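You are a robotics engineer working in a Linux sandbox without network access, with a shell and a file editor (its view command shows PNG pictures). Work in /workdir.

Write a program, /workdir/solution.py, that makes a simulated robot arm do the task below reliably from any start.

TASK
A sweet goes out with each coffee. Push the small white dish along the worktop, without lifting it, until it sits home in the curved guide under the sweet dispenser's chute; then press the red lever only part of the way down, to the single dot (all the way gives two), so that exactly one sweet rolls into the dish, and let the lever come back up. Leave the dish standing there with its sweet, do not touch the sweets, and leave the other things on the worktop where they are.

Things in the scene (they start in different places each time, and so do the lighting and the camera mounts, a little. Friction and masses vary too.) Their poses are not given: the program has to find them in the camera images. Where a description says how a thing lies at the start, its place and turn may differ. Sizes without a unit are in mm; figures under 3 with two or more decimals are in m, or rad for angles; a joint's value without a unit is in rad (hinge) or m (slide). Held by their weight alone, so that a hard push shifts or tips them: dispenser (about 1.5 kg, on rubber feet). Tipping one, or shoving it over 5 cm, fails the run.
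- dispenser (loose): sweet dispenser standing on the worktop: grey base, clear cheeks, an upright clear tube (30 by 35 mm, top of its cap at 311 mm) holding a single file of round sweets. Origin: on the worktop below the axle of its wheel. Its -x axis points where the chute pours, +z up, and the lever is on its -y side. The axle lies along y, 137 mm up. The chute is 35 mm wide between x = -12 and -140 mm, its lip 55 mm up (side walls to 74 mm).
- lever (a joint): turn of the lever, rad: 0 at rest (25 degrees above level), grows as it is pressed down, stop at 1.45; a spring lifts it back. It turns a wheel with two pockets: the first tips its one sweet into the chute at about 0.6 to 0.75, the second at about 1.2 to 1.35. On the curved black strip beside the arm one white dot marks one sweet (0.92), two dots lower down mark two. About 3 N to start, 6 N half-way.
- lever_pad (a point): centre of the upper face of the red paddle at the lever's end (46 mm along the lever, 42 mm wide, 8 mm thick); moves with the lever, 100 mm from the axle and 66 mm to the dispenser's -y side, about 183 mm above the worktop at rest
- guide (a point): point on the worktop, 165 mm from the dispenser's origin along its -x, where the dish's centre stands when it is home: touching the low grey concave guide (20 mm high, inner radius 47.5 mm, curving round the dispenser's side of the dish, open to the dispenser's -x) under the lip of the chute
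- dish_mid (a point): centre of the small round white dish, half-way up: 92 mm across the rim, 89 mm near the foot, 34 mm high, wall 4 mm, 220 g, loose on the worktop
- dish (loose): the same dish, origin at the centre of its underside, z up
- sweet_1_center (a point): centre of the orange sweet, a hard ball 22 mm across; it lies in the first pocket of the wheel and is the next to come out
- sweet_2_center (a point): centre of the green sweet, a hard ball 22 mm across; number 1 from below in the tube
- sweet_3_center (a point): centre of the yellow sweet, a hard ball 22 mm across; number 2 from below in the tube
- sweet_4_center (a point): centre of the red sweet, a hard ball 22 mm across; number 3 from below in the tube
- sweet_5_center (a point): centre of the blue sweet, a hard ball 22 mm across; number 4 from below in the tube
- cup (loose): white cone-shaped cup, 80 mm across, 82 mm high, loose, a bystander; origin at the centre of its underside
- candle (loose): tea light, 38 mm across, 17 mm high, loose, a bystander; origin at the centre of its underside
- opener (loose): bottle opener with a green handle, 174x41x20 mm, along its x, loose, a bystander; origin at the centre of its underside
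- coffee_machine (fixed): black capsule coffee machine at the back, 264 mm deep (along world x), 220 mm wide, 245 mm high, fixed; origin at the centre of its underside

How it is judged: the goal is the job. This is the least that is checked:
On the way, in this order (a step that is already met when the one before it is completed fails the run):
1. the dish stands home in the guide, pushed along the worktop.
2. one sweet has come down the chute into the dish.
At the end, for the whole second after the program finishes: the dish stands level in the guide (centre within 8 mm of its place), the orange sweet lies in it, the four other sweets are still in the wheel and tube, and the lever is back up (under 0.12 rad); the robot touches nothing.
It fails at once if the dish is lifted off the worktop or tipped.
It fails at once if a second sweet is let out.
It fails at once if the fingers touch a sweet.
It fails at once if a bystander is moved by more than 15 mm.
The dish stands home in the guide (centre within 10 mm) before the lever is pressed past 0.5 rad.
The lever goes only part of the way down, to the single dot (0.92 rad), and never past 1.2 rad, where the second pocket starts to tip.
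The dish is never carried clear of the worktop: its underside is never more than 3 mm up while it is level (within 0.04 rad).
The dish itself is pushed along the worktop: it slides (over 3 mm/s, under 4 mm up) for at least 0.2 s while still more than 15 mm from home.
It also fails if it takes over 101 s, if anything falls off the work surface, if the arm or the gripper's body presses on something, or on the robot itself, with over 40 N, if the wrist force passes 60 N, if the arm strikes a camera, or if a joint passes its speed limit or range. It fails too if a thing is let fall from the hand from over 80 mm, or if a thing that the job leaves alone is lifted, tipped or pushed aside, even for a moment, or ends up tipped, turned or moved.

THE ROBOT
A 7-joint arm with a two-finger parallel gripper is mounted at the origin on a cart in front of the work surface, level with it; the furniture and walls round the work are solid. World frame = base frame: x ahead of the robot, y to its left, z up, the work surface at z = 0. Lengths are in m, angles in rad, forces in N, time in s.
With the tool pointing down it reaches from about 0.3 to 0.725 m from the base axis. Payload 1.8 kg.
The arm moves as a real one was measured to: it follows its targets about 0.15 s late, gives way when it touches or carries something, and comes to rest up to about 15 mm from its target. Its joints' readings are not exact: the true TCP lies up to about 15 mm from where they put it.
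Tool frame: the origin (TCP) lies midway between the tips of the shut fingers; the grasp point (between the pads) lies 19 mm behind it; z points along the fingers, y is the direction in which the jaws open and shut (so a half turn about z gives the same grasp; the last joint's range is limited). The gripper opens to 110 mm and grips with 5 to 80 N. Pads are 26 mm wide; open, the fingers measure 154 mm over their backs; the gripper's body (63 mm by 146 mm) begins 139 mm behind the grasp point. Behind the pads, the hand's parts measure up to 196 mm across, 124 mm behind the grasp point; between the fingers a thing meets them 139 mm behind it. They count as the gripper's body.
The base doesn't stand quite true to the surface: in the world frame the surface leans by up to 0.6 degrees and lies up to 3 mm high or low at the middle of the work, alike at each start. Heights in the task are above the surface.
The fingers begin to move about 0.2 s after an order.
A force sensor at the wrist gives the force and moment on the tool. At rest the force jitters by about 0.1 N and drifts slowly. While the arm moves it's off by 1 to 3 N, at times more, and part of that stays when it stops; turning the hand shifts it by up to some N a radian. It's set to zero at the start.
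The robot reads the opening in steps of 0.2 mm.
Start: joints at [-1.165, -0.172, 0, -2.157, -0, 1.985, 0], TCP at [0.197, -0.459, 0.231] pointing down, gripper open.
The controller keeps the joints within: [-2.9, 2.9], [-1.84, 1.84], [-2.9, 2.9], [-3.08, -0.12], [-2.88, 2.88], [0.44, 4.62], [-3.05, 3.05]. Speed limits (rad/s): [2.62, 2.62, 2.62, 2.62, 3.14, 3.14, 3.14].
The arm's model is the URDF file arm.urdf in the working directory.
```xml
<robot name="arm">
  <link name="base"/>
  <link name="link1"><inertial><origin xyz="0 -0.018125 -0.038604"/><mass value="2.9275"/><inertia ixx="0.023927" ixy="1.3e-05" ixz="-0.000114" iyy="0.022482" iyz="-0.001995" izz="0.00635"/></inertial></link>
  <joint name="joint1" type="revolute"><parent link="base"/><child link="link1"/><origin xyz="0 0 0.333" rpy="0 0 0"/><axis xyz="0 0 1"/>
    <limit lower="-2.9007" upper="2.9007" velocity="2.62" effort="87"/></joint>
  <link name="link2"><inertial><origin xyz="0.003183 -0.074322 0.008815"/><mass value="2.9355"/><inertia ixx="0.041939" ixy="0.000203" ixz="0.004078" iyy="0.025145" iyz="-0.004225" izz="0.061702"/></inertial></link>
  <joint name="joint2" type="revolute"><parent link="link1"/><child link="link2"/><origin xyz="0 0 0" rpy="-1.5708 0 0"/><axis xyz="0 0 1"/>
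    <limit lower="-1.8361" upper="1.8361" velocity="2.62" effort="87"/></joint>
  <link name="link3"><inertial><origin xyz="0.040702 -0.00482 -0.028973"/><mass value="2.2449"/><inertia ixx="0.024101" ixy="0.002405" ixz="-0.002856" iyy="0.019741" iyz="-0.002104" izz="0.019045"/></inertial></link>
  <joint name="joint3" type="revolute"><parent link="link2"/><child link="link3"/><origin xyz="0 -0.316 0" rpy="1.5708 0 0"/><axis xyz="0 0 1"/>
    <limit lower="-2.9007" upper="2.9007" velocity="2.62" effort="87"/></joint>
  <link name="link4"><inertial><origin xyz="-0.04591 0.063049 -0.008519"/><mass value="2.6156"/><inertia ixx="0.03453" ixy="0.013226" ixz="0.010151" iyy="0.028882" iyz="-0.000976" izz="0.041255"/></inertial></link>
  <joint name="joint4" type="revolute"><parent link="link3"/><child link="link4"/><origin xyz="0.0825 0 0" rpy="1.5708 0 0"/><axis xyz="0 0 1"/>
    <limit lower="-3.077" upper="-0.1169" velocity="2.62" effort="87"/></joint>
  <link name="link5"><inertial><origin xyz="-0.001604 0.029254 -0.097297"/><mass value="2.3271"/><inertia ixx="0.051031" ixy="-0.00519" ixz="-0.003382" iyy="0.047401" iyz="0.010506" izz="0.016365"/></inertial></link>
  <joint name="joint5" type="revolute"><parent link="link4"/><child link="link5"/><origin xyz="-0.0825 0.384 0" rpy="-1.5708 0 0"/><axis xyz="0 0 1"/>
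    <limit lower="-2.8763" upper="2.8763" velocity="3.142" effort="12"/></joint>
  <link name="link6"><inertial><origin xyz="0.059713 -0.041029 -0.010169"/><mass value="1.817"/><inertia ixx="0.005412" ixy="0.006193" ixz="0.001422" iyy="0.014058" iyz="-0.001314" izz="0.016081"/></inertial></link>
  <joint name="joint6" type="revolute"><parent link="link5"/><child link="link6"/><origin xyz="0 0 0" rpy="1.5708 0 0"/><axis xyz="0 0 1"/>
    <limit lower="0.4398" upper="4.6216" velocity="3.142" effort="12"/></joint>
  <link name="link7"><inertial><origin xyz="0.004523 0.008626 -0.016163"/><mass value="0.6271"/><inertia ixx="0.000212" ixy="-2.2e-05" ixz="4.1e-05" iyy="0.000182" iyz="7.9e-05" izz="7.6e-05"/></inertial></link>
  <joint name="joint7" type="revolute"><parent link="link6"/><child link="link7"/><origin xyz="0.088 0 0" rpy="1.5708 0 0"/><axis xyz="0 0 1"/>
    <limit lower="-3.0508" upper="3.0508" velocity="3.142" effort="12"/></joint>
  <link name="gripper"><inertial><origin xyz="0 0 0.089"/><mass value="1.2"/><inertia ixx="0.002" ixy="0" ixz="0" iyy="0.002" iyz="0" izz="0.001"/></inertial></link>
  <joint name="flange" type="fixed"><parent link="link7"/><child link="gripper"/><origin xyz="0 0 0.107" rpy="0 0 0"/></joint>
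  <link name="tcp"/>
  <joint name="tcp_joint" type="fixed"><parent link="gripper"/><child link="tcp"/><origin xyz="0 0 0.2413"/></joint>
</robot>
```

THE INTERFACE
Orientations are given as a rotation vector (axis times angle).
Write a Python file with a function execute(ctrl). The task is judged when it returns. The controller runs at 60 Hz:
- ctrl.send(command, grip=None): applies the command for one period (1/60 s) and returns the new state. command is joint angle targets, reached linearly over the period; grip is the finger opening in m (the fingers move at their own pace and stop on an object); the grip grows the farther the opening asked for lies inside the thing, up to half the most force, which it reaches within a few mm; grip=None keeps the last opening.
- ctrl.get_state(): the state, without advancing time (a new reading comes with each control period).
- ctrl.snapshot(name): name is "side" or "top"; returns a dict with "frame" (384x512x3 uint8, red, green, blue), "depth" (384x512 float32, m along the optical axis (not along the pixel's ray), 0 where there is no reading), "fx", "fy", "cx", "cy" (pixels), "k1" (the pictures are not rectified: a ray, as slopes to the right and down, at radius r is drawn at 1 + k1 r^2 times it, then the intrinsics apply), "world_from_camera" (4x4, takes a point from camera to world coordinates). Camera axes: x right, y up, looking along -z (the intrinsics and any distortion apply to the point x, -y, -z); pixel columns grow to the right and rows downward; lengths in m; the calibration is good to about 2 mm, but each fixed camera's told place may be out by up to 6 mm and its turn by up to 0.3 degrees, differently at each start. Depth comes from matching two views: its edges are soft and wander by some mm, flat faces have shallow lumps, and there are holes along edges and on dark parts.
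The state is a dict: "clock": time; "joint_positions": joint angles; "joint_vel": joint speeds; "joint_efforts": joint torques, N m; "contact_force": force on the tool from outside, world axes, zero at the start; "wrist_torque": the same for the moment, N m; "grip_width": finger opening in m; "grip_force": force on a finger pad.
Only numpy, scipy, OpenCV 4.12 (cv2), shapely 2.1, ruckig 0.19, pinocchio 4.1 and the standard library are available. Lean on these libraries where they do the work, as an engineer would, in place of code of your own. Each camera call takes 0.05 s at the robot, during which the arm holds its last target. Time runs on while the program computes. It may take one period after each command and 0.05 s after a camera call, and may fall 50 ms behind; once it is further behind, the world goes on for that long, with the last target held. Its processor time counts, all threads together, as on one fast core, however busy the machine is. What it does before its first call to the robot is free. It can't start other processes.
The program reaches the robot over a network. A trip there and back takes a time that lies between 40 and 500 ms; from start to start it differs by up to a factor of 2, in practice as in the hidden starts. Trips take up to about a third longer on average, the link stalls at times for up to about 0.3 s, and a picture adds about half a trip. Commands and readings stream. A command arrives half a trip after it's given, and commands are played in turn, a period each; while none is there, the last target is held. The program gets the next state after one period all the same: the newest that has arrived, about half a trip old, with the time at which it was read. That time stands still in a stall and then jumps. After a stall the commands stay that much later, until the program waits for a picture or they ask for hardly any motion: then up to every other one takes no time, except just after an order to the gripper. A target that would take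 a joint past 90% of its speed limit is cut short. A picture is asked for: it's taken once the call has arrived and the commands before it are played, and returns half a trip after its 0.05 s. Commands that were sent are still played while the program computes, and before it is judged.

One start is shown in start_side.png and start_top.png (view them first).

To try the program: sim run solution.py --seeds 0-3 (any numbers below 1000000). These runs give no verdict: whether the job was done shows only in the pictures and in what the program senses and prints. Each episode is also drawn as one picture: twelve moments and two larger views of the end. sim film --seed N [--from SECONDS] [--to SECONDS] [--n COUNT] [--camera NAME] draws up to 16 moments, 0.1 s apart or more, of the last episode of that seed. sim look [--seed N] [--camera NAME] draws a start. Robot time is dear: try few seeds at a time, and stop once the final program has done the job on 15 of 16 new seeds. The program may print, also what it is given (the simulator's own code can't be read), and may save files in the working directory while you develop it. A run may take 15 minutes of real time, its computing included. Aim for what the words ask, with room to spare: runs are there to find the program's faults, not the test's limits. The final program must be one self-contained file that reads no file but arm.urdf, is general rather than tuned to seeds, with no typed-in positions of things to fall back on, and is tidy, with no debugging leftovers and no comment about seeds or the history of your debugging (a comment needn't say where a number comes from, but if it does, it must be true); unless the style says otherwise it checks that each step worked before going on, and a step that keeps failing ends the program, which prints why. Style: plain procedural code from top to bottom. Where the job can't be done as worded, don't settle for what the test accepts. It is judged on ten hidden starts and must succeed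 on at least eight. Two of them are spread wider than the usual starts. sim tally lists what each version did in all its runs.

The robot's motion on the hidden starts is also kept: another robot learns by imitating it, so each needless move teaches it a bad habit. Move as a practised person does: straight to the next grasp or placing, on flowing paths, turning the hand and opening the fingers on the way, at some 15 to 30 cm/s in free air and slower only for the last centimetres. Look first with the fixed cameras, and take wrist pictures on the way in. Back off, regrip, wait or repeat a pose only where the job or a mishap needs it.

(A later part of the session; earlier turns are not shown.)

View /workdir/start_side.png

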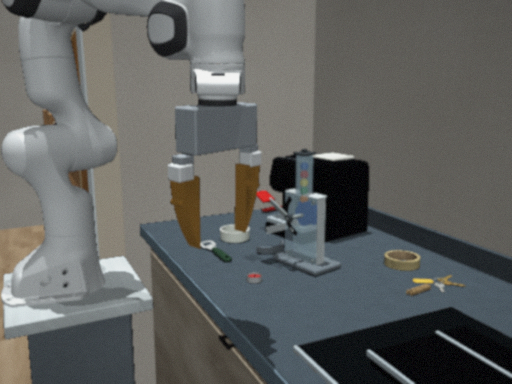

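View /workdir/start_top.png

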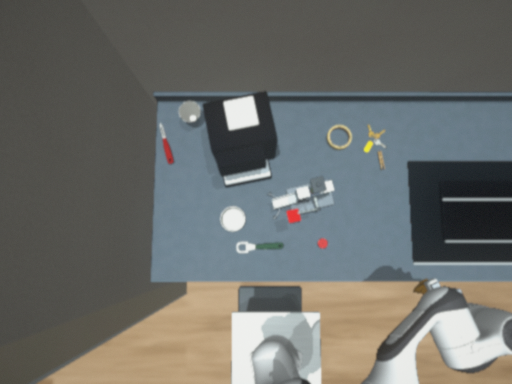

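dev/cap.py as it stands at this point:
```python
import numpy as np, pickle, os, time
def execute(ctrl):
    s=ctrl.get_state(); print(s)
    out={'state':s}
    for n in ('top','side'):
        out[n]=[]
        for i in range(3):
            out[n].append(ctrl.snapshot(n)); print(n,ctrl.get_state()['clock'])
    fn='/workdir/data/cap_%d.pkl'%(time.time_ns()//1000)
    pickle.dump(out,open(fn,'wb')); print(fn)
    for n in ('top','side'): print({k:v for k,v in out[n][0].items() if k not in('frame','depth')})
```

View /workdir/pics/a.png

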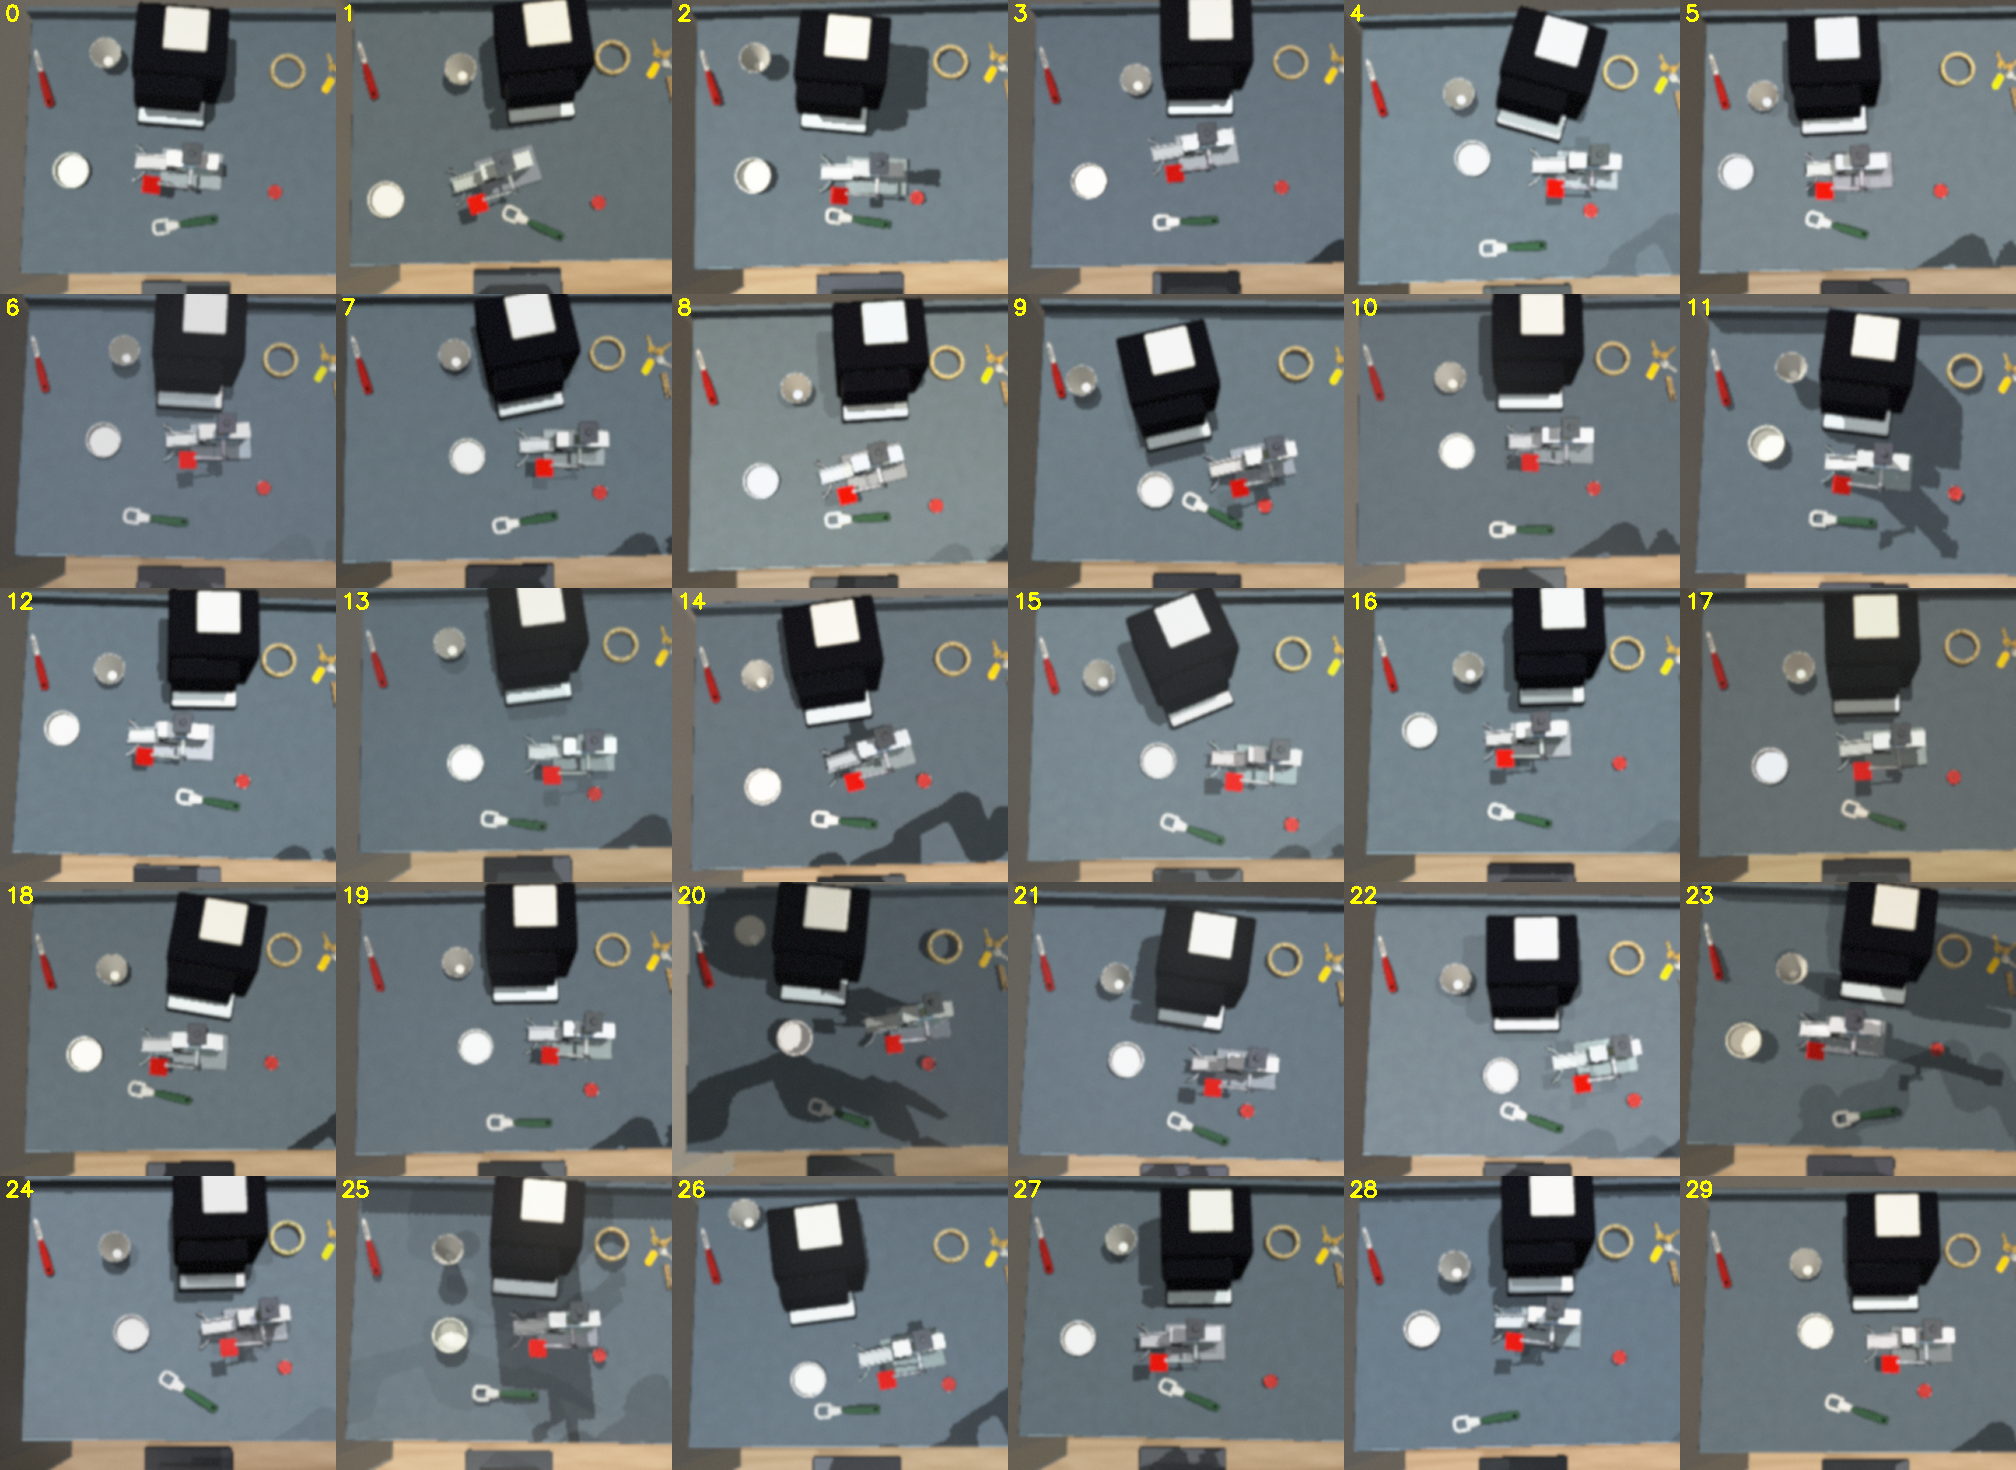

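```bash
cd /workdir; cat > dev/cap.py <<'E'
import numpy as np, pickle, os, time
def execute(ctrl):
    out={'state':ctrl.get_state()}
    out['top']=[ctrl.snapshot('top')]; out['side']=[ctrl.snapshot('side')]
    fn='/workdir/data/cap_%d.pkl'%(time.time_ns()//1000)
    pickle.dump(out,open(fn,'wb')); print(fn)
E
i=0; for f in data/cap_*; do mv $f data/s$i.pkl; i=$((i+1)); done
for s in 4 9 11 15 20 23 25 26; do sim run dev/cap.py --seeds $s >/dev/null; mv data/cap_* data/s$s.pkl; done; ls data
cat > dev/d.py <<'E'
import numpy as np, pickle, glob, cv2
def cloud(t):
    dp=t['depth']; T=t['world_from_camera']
    v,u=np.mgrid[:384,:512]
    x=(u-t['cx'])/t['fx'];y=(v-t['cy'])/t['fy']; s=1/(1+t['k1']*(x*x+y*y)); s=1/(1+t['k1']*(x*x+y*y)*s*s)
    return np.stack([x*s*dp,-y*s*dp,-dp],-1)@T[:3,:3].T+T[:3,3]
for s in [0,1,2,3,4,9,11,15,20,23,25,26]:
    d=pickle.load(open(f'data/s{s}.pkl','rb'))
    o=[]
    for n in('top','side'):
        t=d[n][0];P=cloud(t)
        m=(t['depth']>0)&(P[...,0]>.3)&(P[...,0]<.8)&(abs(P[...,1])<.45)&(abs(P[...,2])<.03)
        Q=P[m];A=np.c_[Q[:,0]-.5,Q[:,1]-.1,np.ones(len(Q))];w=np.ones(len(Q),bool)
        for k in range(5):
            c=np.linalg.lstsq(A[w],Q[w,2],rcond=None)[0];r=Q[:,2]-A@c;w=abs(r)<2.5*r[w].std()
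        o+=[n,np.round(c*1000,1),round(r[w].std()*1000,1)]
        if n=='top':
            f=t['frame'].astype(int);red=(f[...,0]>2*f[...,1])&(f[...,0]>70)&(P[...,2]>.12)&(P[...,2]<.25)&(t['depth']>0)&(P[...,0]>.3)
            o+=['pad',np.round(np.median(P[red],0)*1000)]
            cap=(P[...,2]>.28)&(P[...,2]<.34)&(t['depth']>0)&(P[...,0]>.35)&(abs(P[...,1])<.25)
            o+=['cap',np.round(np.median(P[cap],0)*1000),cap.sum()]
    print(s,*o)
    if len(d['top'])>1:
        a,b=d['top'][0]['depth'],d['top'][1]['depth'];m=(a>0)&(b>0);df=(a-b)*m;print('  diff',df[120:260,170:400].std(),cv2.blur(df,(9,9))[220:270,170:400].std(), (d['top'][0]['frame'].astype(float)-d['top'][1]['frame']).std())
E
python dev/d.py
```

```text
s0.pkl
s1.pkl
s11.pkl
s15.pkl
s2.pkl
s20.pkl
s23.pkl
s25.pkl
s26.pkl
s3.pkl
s4.pkl
s9.pkl
0 top [-0.5 -7.7  2.2] 3.7 pad [477. 117. 181.] cap [970.  13. 309.] 1580 side [ 0.7 -5.7 -3.1] 2.3
  diff 0.0053836363 0.0017078854 1.4901152380939353
1 top [-1.7 -4.1 -6.1] 3.8 pad [403. 125. 171.] cap [965.  26. 309.] 1660 side [ 0.  -8.9 -4.6] 2.1
  diff 0.005270511 0.0014592934 1.5348332296858773
2 top [ 3.  -5.8  4.2] 3.8 pad [436.  72. 184.] cap [970.  -7. 310.] 1516 side [ 7.8 -1.3  5.1] 2.2
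  diff 0.0055623567 0.0016018745 1.4998470518194793
3 top [  1.5 -11.   -0. ] 3.9 pad [487.  73. 180.] cap [968.  -1. 309.] 1538 side [  7.5 -12.1  -2.5] 2.5
  diff 0.005368489 0.0016213398 1.4982049153516226
4 top [ -0.2  -7.1 -11.4] 3.9 pad [475. -40. 169.] cap [964. -25. 307.] 1610 side [ 1.9 -7.   0.5] 2.5
9 top [ 3.7 -7.8  1.2] 3.9 pad [447. -67. 178.] cap [973. -27. 310.] 1571 side [-4.1 -3.3  0.7] 2.5
11 top [-1.6 -8.7  1.5] 3.8 pad [464.  83. 182.] cap [959.  -0. 309.] 1659 side [ 1.2 -6.5  7. ] 2.2
15 top [ 0.1 -4.9  1.8] 3.8 pad [442. -59. 182.] cap [967. -31. 309.] 1722 side [ 0.2 -7.4 -0.4] 2.2
20 top [ -0.2 -11.5   3.3] 3.8 pad [517. -82. 184.] cap [966. -32. 310.] 1576 side [  4.3 -12.   -4.5] 2.3
23 top [ 5.5 -6.7  0.3] 3.9 pad [496. 121. 179.] cap [966.  20. 309.] 1524 side [ 0.7 -6.6  0.3] 2.2
25 top [ 0.  -8.8 -5.4] 3.9 pad [489. -30. 176.] cap [963. -34. 308.] 1613 side [ 5.2 -9.2  3.2] 2.1
26 top [ 0.6 -5.6  6. ] 3.8 pad [421. -46. 183.] cap [958. -33. 310.] 1608 side [ 2.6 -8.9  0.4] 2.4
```

```bash
cd /workdir; cat > dev/common.py <<'E'
import numpy as np, pickle, glob, cv2
from scipy.spatial.transform import Rotation as Rot
SEEDS=[0,1,2,3,4,9,11,15,20,23,25,26]
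def rays(t,u,v):
    x=(u-t['cx'])/t['fx'];y=(v-t['cy'])/t['fy']; r2=x*x+y*y; s=1/(1+t['k1']*r2); s=1/(1+t['k1']*r2*s*s)
    return np.stack([x*s,-y*s,-np.ones_like(x)],-1)@t['world_from_camera'][:3,:3].T
def cloud(t):
    v,u=np.mgrid[:384,:512].astype(float)
    return rays(t,u,v)*t['depth'][...,None]+t['world_from_camera'][:3,3]
def proj(t,P):
    T=t['world_from_camera'];c=(P-T[:3,3])@T[:3,:3];x=c[...,0]/-c[...,2];y=c[...,1]/c[...,2];s=1+t['k1']*(x*x+y*y)
    return np.stack([t['cx']+t['fx']*x*s,t['cy']+t['fy']*y*s],-1)
def level(t):
    P=cloud(t)
    m=(t['depth']>0)&(P[...,0]>.3)&(P[...,0]<.8)&(abs(P[...,1])<.45)&(abs(P[...,2])<.03)
    Q=P[m];A=np.c_[Q[:,0]-.5,Q[:,1]-.1,np.ones(len(Q))];w=np.ones(len(Q),bool)
    for k in range(5):
        c=np.linalg.lstsq(A[w],Q[w,2],rcond=None)[0];r=Q[:,2]-A@c;w=abs(r)<2.5*r[w].std()
    R=Rot.align_vectors([[0,0,1]],[[-c[0],-c[1],1]])[0].as_matrix()
    M=np.eye(4);M[:3,:3]=R;M[:3,3]=np.array([.5,.1,0])-R@[.5,.1,c[2]]
    return dict(t,world_from_camera=M@t['world_from_camera'])
def at(t,uv,z):
    r=rays(t,*np.asarray(uv,float).T);o=t['world_from_camera'][:3,3];return o+r*((z-o[2])/r[...,2])[...,None]
E
cat > dev/e.py <<'E'
import sys;sys.path.insert(0,'dev')
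from common import *
H=[];ims=[]
gx,gy=np.meshgrid(np.arange(-.2,.12,.001),np.arange(.08,-.11,-.001))
for s in SEEDS:
    t=level(pickle.load(open(f'data/s{s}.pkl','rb'))['top'][0]);P=cloud(t);ok=t['depth']>0
    f=t['frame'].astype(float);red=(f[...,0]>2*f[...,1])&(f[...,0]>70)
    n,l,st,ce=cv2.connectedComponentsWithStats(red.astype(np.uint8))
    k=max(range(1,n),key=lambda k:((l==k)&ok&(abs(P[...,2]-.18)<.03)).sum())
    pad=at(t,ce[k],.182)
    cap=ok&(abs(P[...,2]-.305)<.02)&(np.linalg.norm(P[...,:2]-pad[:2],axis=-1)<.16)
    c=P[cap].mean(0)
    d=c-pad;yaw=np.arctan2(d[1],d[0])-np.arctan2(.066,.089)
    print(s,np.round(pad*1000),np.round(np.median(P[(l==k)&ok,2])*1000),np.round(c*1000),cap.sum(),round(np.hypot(*d[:2])*1000,1),np.degrees(yaw).round(1))
    R=Rot.from_euler('z',yaw).as_matrix();o=pad-R@[-.089,-.066,.182]
    row=[]
    for z in(.065,.2,.305):
        uv=proj(t,np.stack([gx,gy,gx*0+z],-1)@R.T+o).astype(np.float32)
        row.append(cv2.remap(t['frame'],uv[...,0],uv[...,1],cv2.INTER_CUBIC))
    ims.append(np.vstack(row))
    L=(P[ok]-o)@R;H.append(L[(L[:,0]>-.2)&(L[:,0]<.12)&(L[:,1]>-.11)&(L[:,1]<.08)])
cv2.imwrite('pics/a.png',np.vstack([np.hstack(ims[:6]),np.hstack(ims[6:])])[...,::-1])
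m=np.mean(ims,0).astype(np.uint8)[...,::-1];m=cv2.resize(m,None,fx=3,fy=3,interpolation=cv2.INTER_CUBIC)
L=np.vstack(H);im=np.zeros((1710,960,3),np.uint8)
col=cv2.applyColorMap(np.clip(L[:,2]/.32*255,0,255).astype(np.uint8)[:,None],cv2.COLORMAP_TURBO)[:,0]
for i in np.argsort(L[:,2]):
    p=L[i];cv2.circle(im,(int((p[0]+.2)*3000),int((.08-p[1])*3000)),1,col[i].tolist(),-1)
    if abs(p[1])<.015:cv2.circle(im,(int((p[0]+.2)*3000),int(1650-p[2]*3000)),1,(255,255,255),-1)
    if abs(p[1]+.066)<.015:cv2.circle(im,(int((p[0]+.2)*3000),int(1650-p[2]*3000)),1,(0,0,255),-1)
for I in(m,im):
    for x in range(0,960,60):cv2.line(I,(x,0),(x,1710),(0,255,0) if x==600 else (0,120,0),1)
for k in range(3):
    for y in range(0,570,60):cv2.line(m,(0,y+570*k),(960,y+570*k),(0,255,0) if y==240 else (0,120,0),1)
for y in range(1650,600,-60):cv2.line(im,(0,y),(960,y),(0,120,0),1)
cv2.imwrite('pics/b.png',np.hstack([m,im]))
E
python dev/e.py
```

View /workdir/pics/a.png

View /workdir/pics/b.png

```text
0 [480. 117. 182.] 179.0 [535.  26. 300.] 142 106.2 -95.4
1 [405. 126. 182.] 177.0 [491.  61. 302.] 153 108.1 -73.7
2 [438.  72. 182.] 179.0 [494. -17. 301.] 135 105.7 -94.1
3 [488.  69. 182.] 180.0 [561.  -8. 300.] 135 106.3 -83.0
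4 [473. -41. 182.] 178.0 [ 533. -131.  302.] 156 108.1 -92.9
9 [450. -69. 182.] 175.0 [ 529. -136.  302.] 134 103.6 -77.0
11 [465.  82. 182.] 179.0 [519.  -7. 301.] 147 103.4 -95.5
15 [444. -59. 182.] 179.0 [ 501. -149.  301.] 164 106.3 -94.6
20 [515. -82. 182.] 179.0 [ 592. -157.  302.] 154 107.0 -80.9
23 [498. 120. 182.] 179.0 [555.  32. 301.] 129 104.8 -93.3
25 [486. -31. 182.] 180.0 [ 555. -109.  302.] 155 103.8 -85.2
26 [420. -47. 182.] 177.0 [ 498. -116.  301.] 149 104.5 -78.3
```

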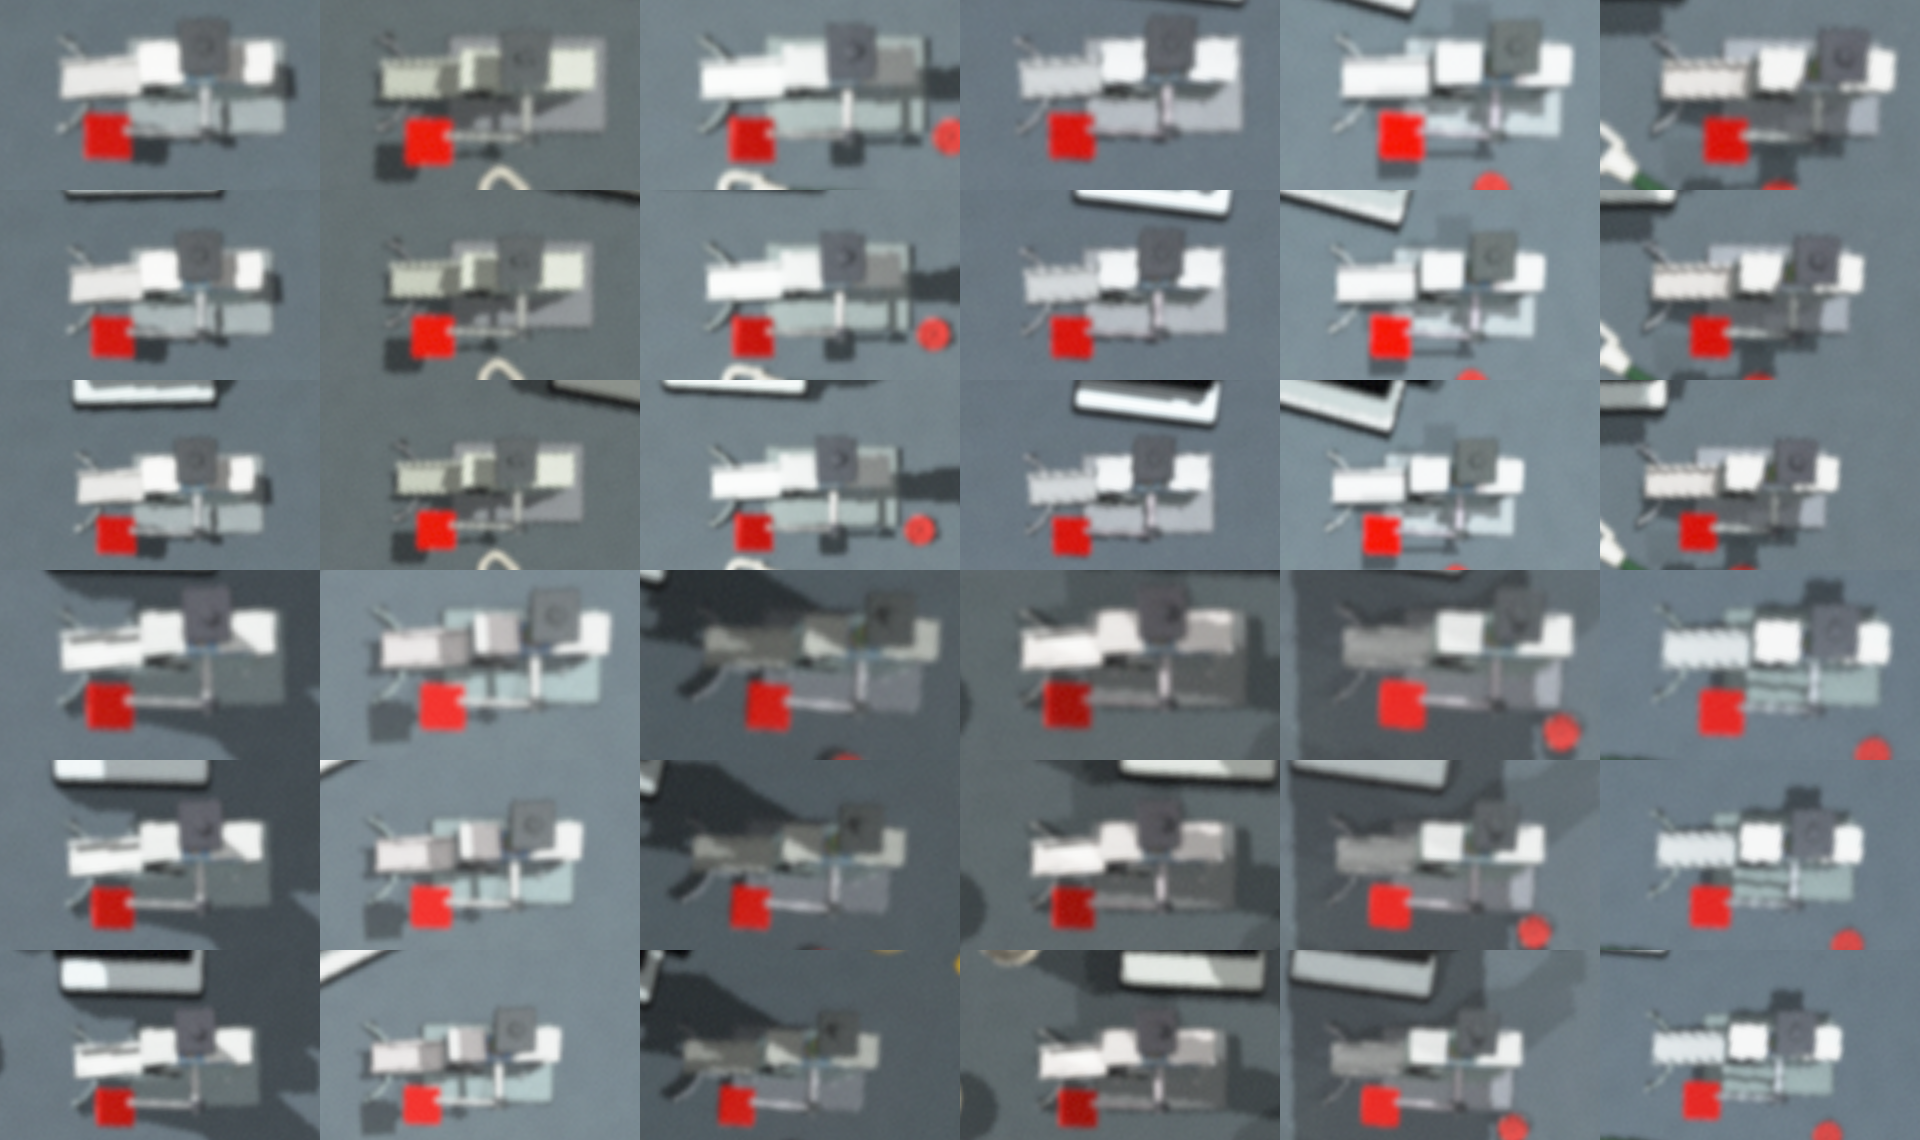

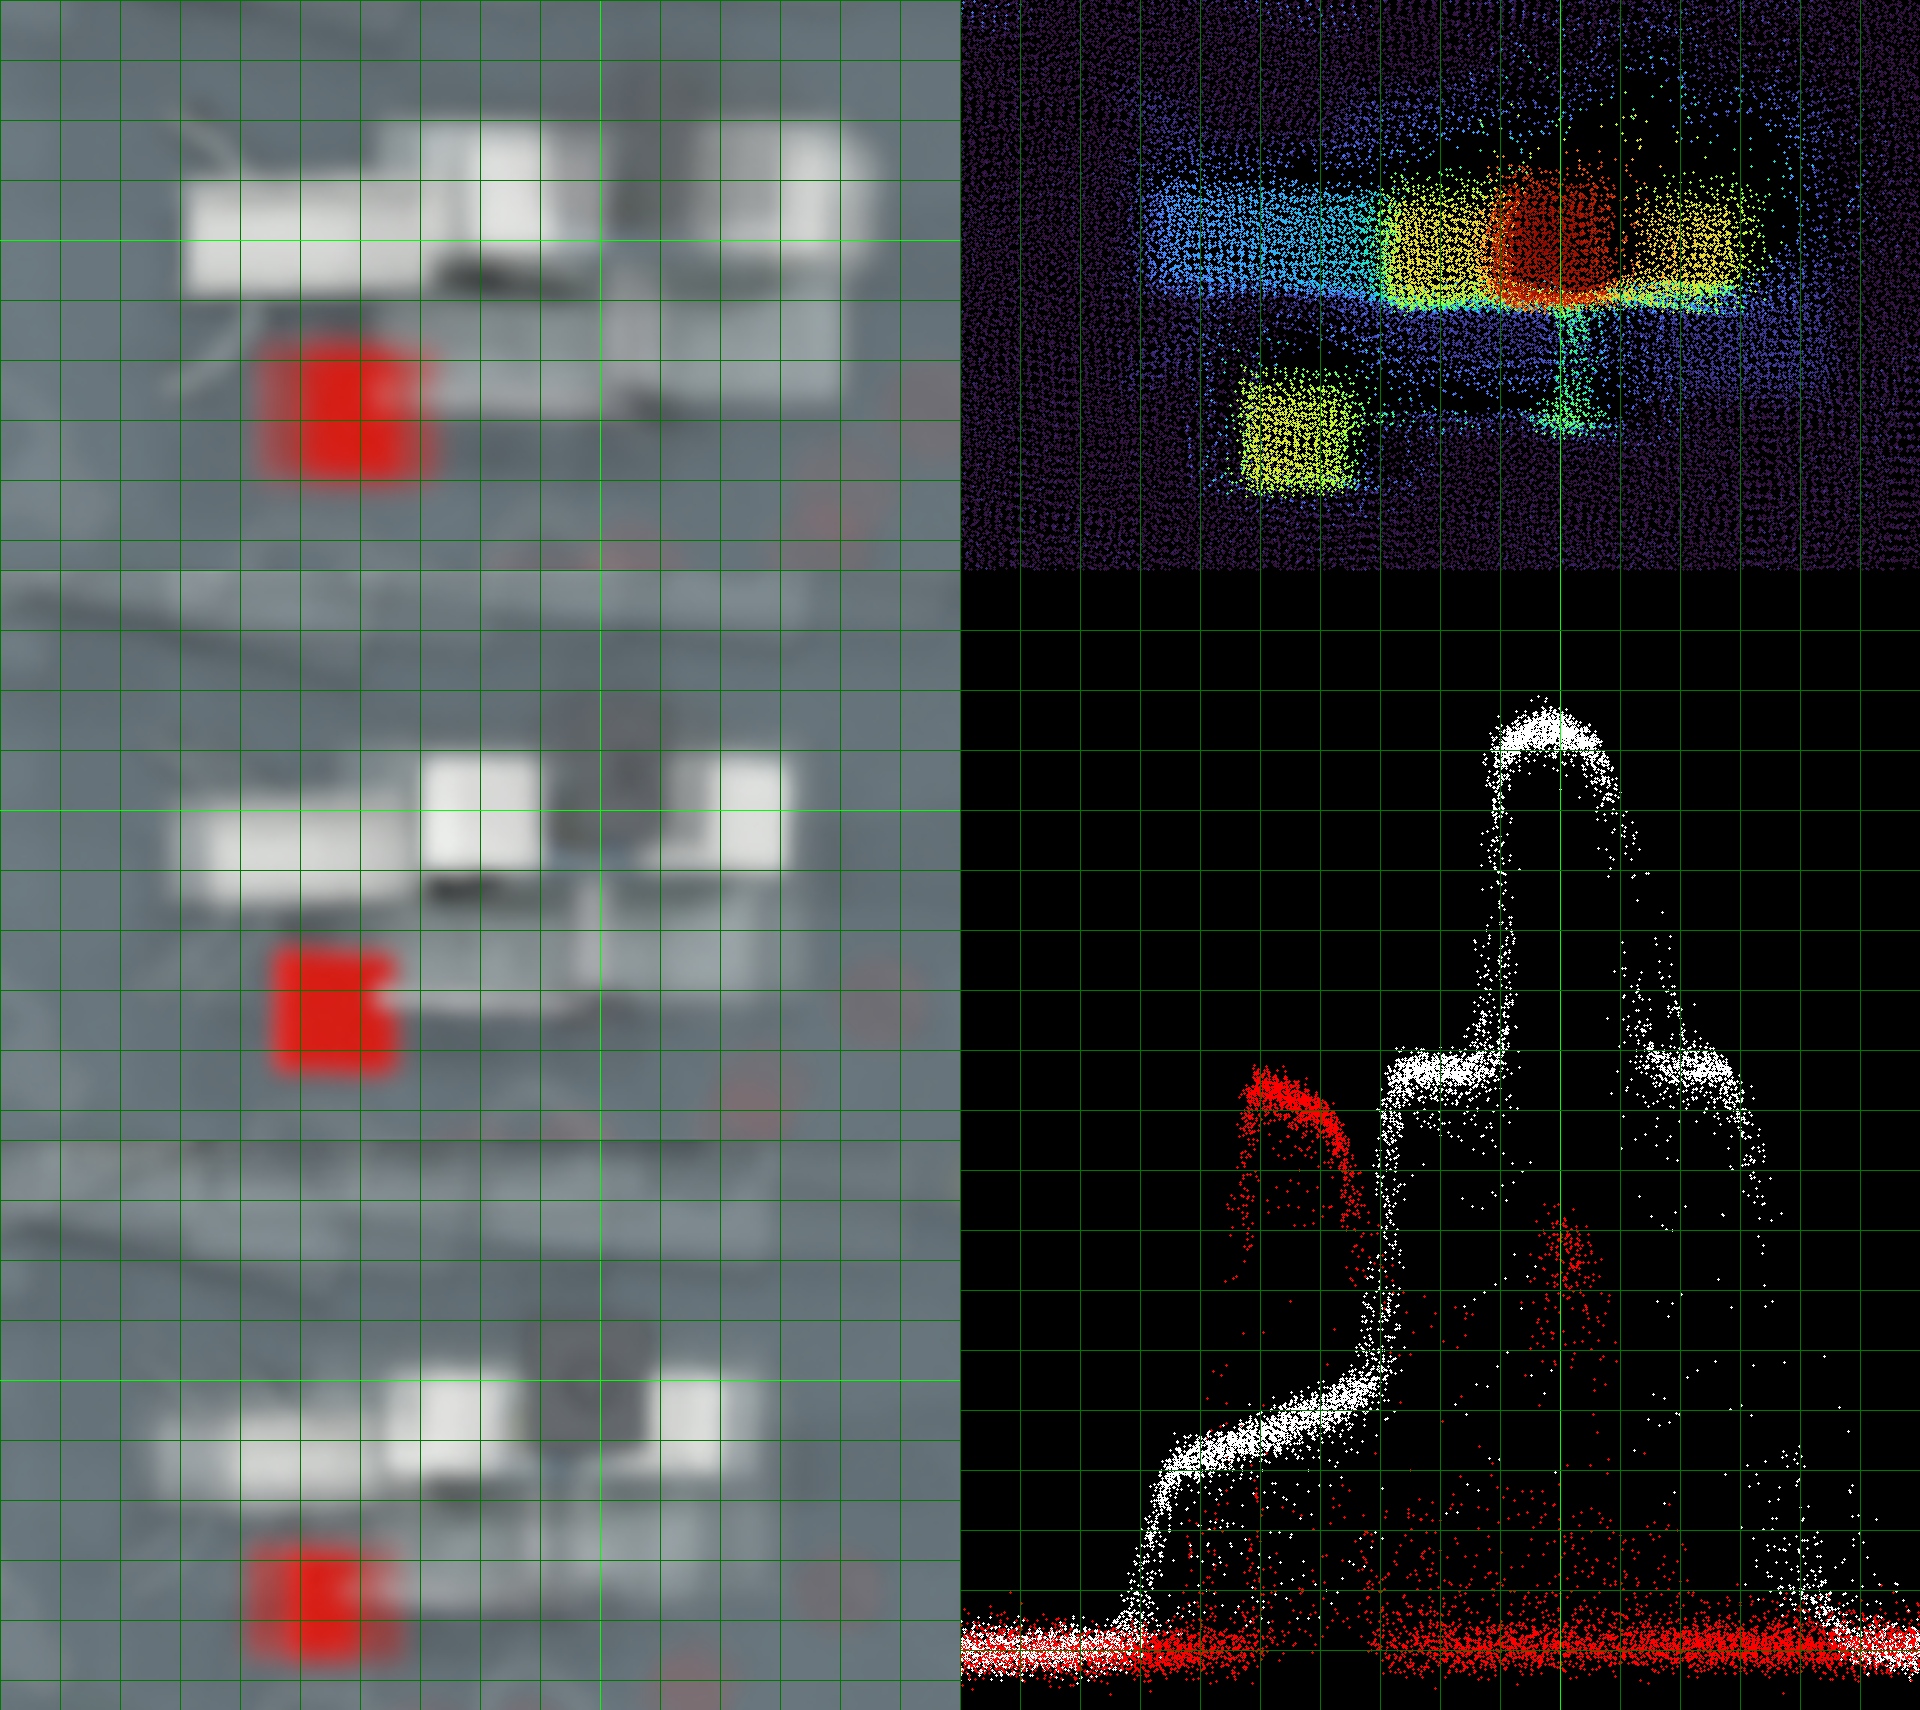

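```bash
cd /workdir; cat > dev/exp1.py <<'E'
import numpy as np, pickle, time, sys, cv2, pinocchio as pin
sys.path.insert(0,'/workdir/dev')
from common import *
model=pin.buildModelFromUrdf('arm.urdf');data=model.createData();F=model.getFrameId('tcp')
def fk(q):
    pin.framesForwardKinematics(model,data,q);M=data.oMf[F];return M.translation.copy(),M.rotation.copy()
def ik(q,p,R):
    q=q.copy()
    for i in range(4):
        pp,RR=fk(q);e=np.r_[p-pp,pin.log3(R@RR.T)]
        J=pin.computeFrameJacobian(model,data,q,F,pin.LOCAL_WORLD_ALIGNED)
        Ji=J.T@np.linalg.inv(J@J.T+1e-5*np.eye(6));n=np.zeros(7);n[2]=-.02*q[2]
        q+=Ji@e+n-Ji@J@n
    return q
def execute(ctrl):
    log=[];pics=[]
    S={'q':ctrl.get_state()['joint_positions'].copy()}
    def send(q,g=None,tag=''):
        s=ctrl.send(q,g);S['q']=q;log.append((tag,q.copy(),s));return s
    def move(p,R,T,g=None,tag='',fmax=99):
        p0,R0=fk(S['q']);w=pin.log3(R@R0.T);n=int(T*60);f0=ctrl.get_state()['contact_force']
        for i in range(1,n+1):
            u=i/n;u=u*u*(3-2*u)
            s=send(ik(S['q'],p0+(p-p0)*u,pin.exp3(w*u)@R0),g,tag)
            if np.linalg.norm(s['contact_force']-f0)>fmax:print('force stop',tag);break
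    def look(tag,names=('top','side')):
        for i in range(40):send(S['q'],None,tag+'_hold')
        for n in names:pics.append((tag,n,ctrl.snapshot(n),ctrl.get_state()))
    t0=ctrl.snapshot('top');pics.append(('start','top',t0,ctrl.get_state()));pics.append(('start','side',ctrl.snapshot('side'),ctrl.get_state()))
    t=level(t0);P=cloud(t);ok=t['depth']>0
    f=t['frame'].astype(float);red=(f[...,0]>2*f[...,1])&(f[...,0]>70)
    n,l,st,ce=cv2.connectedComponentsWithStats(red.astype(np.uint8))
    k=max(range(1,n),key=lambda k:((l==k)&ok&(abs(P[...,2]-.18)<.03)).sum())
    pad=at(t,ce[k],.182)
    c=P[ok&(abs(P[...,2]-.305)<.02)&(np.linalg.norm(P[...,:2]-pad[:2],axis=-1)<.16)].mean(0)
    d=c-pad;yaw=np.arctan2(d[1],d[0])-np.arctan2(.066,.087)
    D=Rot.from_euler('z',yaw).as_matrix();o=pad-D@[-.089,-.066,.182]
    L=(P-o)@D;m=(f.min(-1)>200)&(L[...,0]<-.2)&(L[...,0]>-.45)&(abs(L[...,1])<.12)
    v,u=np.nonzero(m);dish=at(t,[u.mean(),v.mean()],.02);dish[2]=0
    print(o,yaw,dish,(dish-o)@D)
    def tool(yaw,tilt):return Rot.from_euler('ZYX',[yaw,-tilt,np.pi]).as_matrix()
    p,R=fk(S['q'])
    a=np.arctan2(p[1]+1.25,p[0]+.12)
    move(p,tool(a-np.pi,0),1.5,tag='turn');look('face',['side'])
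    move(p,tool(a-np.pi/2,0),1.5,tag='turn');look('edge',['side'])
    home=o+D@[-.165,0,0];u=(home-dish)/np.linalg.norm(home-dish)
    Rp=tool(np.arctan2(u[1],u[0]),.45);Z=np.array([0,0,1.])
    move(np.array([.33,.05,.3]),Rp,2.5,.05,'fly')
    move(dish-u*.075+Z*.06,Rp,2,tag='fly2');look('hover')
    move(dish-u*.075+Z*.016,Rp,1,tag='down');look('low')
    move(home-u*.075+Z*.016,Rp,2.5,tag='push');look('mid')
    move(home-u*.025+Z*.016,Rp,3,tag='seat',fmax=6);look('seated')
    move(home-u*.07+Z*.1,Rp,1,tag='back')
    Rl=tool(yaw,0)
    move(o+D@[-.2,-.066,.22],Rl,1,0,'up')
    move(o+D@[-.092,-.066,.22],Rl,1,0,'over');look('over')
    move(o+D@[-.097,-.066,.14],Rl,2,0,'press1');look('half')
    move(o+D@[-.095,-.066,.10],Rl,1.5,0,'press2');look('full')
    move(o+D@[-.095,-.066,.22],Rl,1.5,0,'rel');look('end')
    pickle.dump(dict(log=log,pics=pics,o=o,yaw=yaw,dish=dish),open('/workdir/data/exp1.pkl','wb'))
E
sim run dev/exp1.py --seeds 0; ls -t pics | head -3
```

```text
seed 0: stopped at 10.25 s: the arm or the gripper's body pressed on something with over 40 N (arm wrist2 on wall_5_c0) (10.25 s, 0.06 s of it while the program computed)
  peaks (forces smoothed over 0.04 s; joint_speed as a share of its limit): {'wrist_N': 5.54, 'joint_speed': 0.48}
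  printed:
    [ 5.36146530e-01  2.19703063e-02 -5.55111512e-17] -1.675660930776155 [0.52912491 0.32749323 0.        ] [-3.03109642e-01 -3.89629036e-02  5.55111512e-17]
seed 0 drawn, picture: /workdir/pics/film_13_0.png
1 run
film_13_0.png
b.png
a.png
```

View /workdir/pics/film_13_0.png

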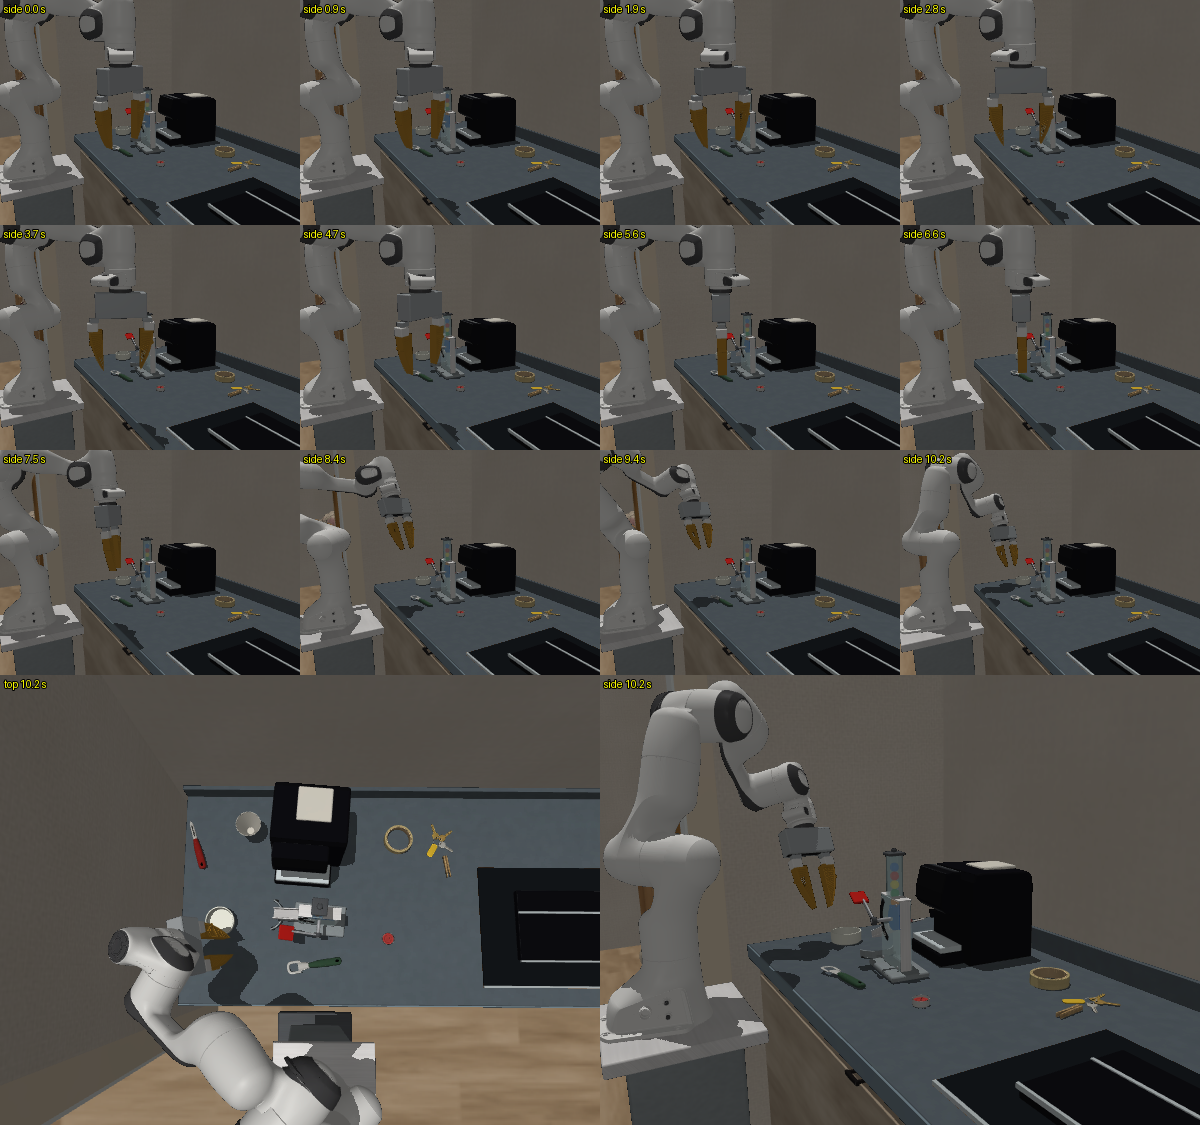

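```bash
cd /workdir; cat > dev/w.py <<'E'
import sys;sys.path.insert(0,'dev')
from common import *
for s in SEEDS:
    t=level(pickle.load(open(f'data/s{s}.pkl','rb'))['top'][0]);P=cloud(t);ok=t['depth']>0
    m=ok&(P[...,1]>.45)&(P[...,2]>.1)&(P[...,0]>.2)&(P[...,0]<.8)
    Q=P[m];c=np.linalg.lstsq(np.c_[Q[:,0]-.5,Q[:,2]-.4,np.ones(len(Q))],Q[:,1],rcond=None)[0]
    print(s,c.round(3),np.percentile(Q[:,1],[1,50,99]).round(3),Q[:,2].max())
# dish places in the still pictures, with a nominal camera
t=pickle.load(open('data/s0.pkl','rb'))['top'][0]
for i in range(30):
    im=cv2.imread(f'pics/look_{i+5}.png');g=cv2.erode(im.min(-1),np.ones((15,15)))[170:270,150:290]
    v,u=np.nonzero(g>=g.max()-10);print(i,at(t,[u.mean()+150,v.mean()+170],.02).round(2)[:2],end='; ')
E
python dev/w.py
```

```text
0 [-0.003  0.     0.488] [0.485 0.488 0.492] 0.9004859100605553
1 [-0.001  0.     0.497] [0.493 0.497 0.501] 0.8517571686728588
2 [-0.002 -0.     0.49 ] [0.486 0.49  0.494] 0.8880558944112286
3 [0.001 0.001 0.484] [0.48  0.484 0.488] 0.890479122626407
4 [-0.005  0.001  0.492] [0.488 0.492 0.496] 0.8616164010295734
9 [-0.002 -0.     0.491] [0.487 0.49  0.495] 0.9180077419706482
11 [ 0.001 -0.     0.487] [0.483 0.486 0.49 ] 0.8911540614688893
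15 [0.001 0.    0.492] [0.488 0.492 0.496] 0.8728647419719314
20 [0.002 0.001 0.482] [0.478 0.482 0.486] 0.8706949392361848
23 [-0.005 -0.     0.486] [0.481 0.486 0.49 ] 0.8950888926801723
25 [0.003 0.    0.487] [0.483 0.487 0.491] 0.9001983936021661
26 [-0.003  0.001  0.491] [0.487 0.491 0.495] 0.875708711152455
0 [0.53 0.33]; 1 [0.45 0.38]; 2 [0.52 0.3 ]; 3 [0.5 0.3]; 4 [0.56 0.18]; 5 [0.53 0.37]; 6 [0.59 0.25]; 7 [0.55 0.17]; 8 [0.49 0.28]; 9 [0.46 0.13]; 10 [0.56 0.22]; 11 [0.58 0.29]; 12 [0.61 0.36]; 13 [0.52 0.18]; 14 [0.46 0.28]; 15 [0.52 0.13]; 16 [0.6  0.32]; 17 [0.51 0.28]; 18 [0.52 0.29]; 19 [0.54 0.15]; 20 [0.57 0.2 ]; 21 [0.51 0.21]; 22 [0.47 0.11]; 23 [0.56 0.35]; 24 [0.57 0.17]; 25 [0.56 0.21]; 26 [0.44 0.16]; 27 [0.55 0.33]; 28 [0.57 0.32]; 29 [0.57 0.16];
```

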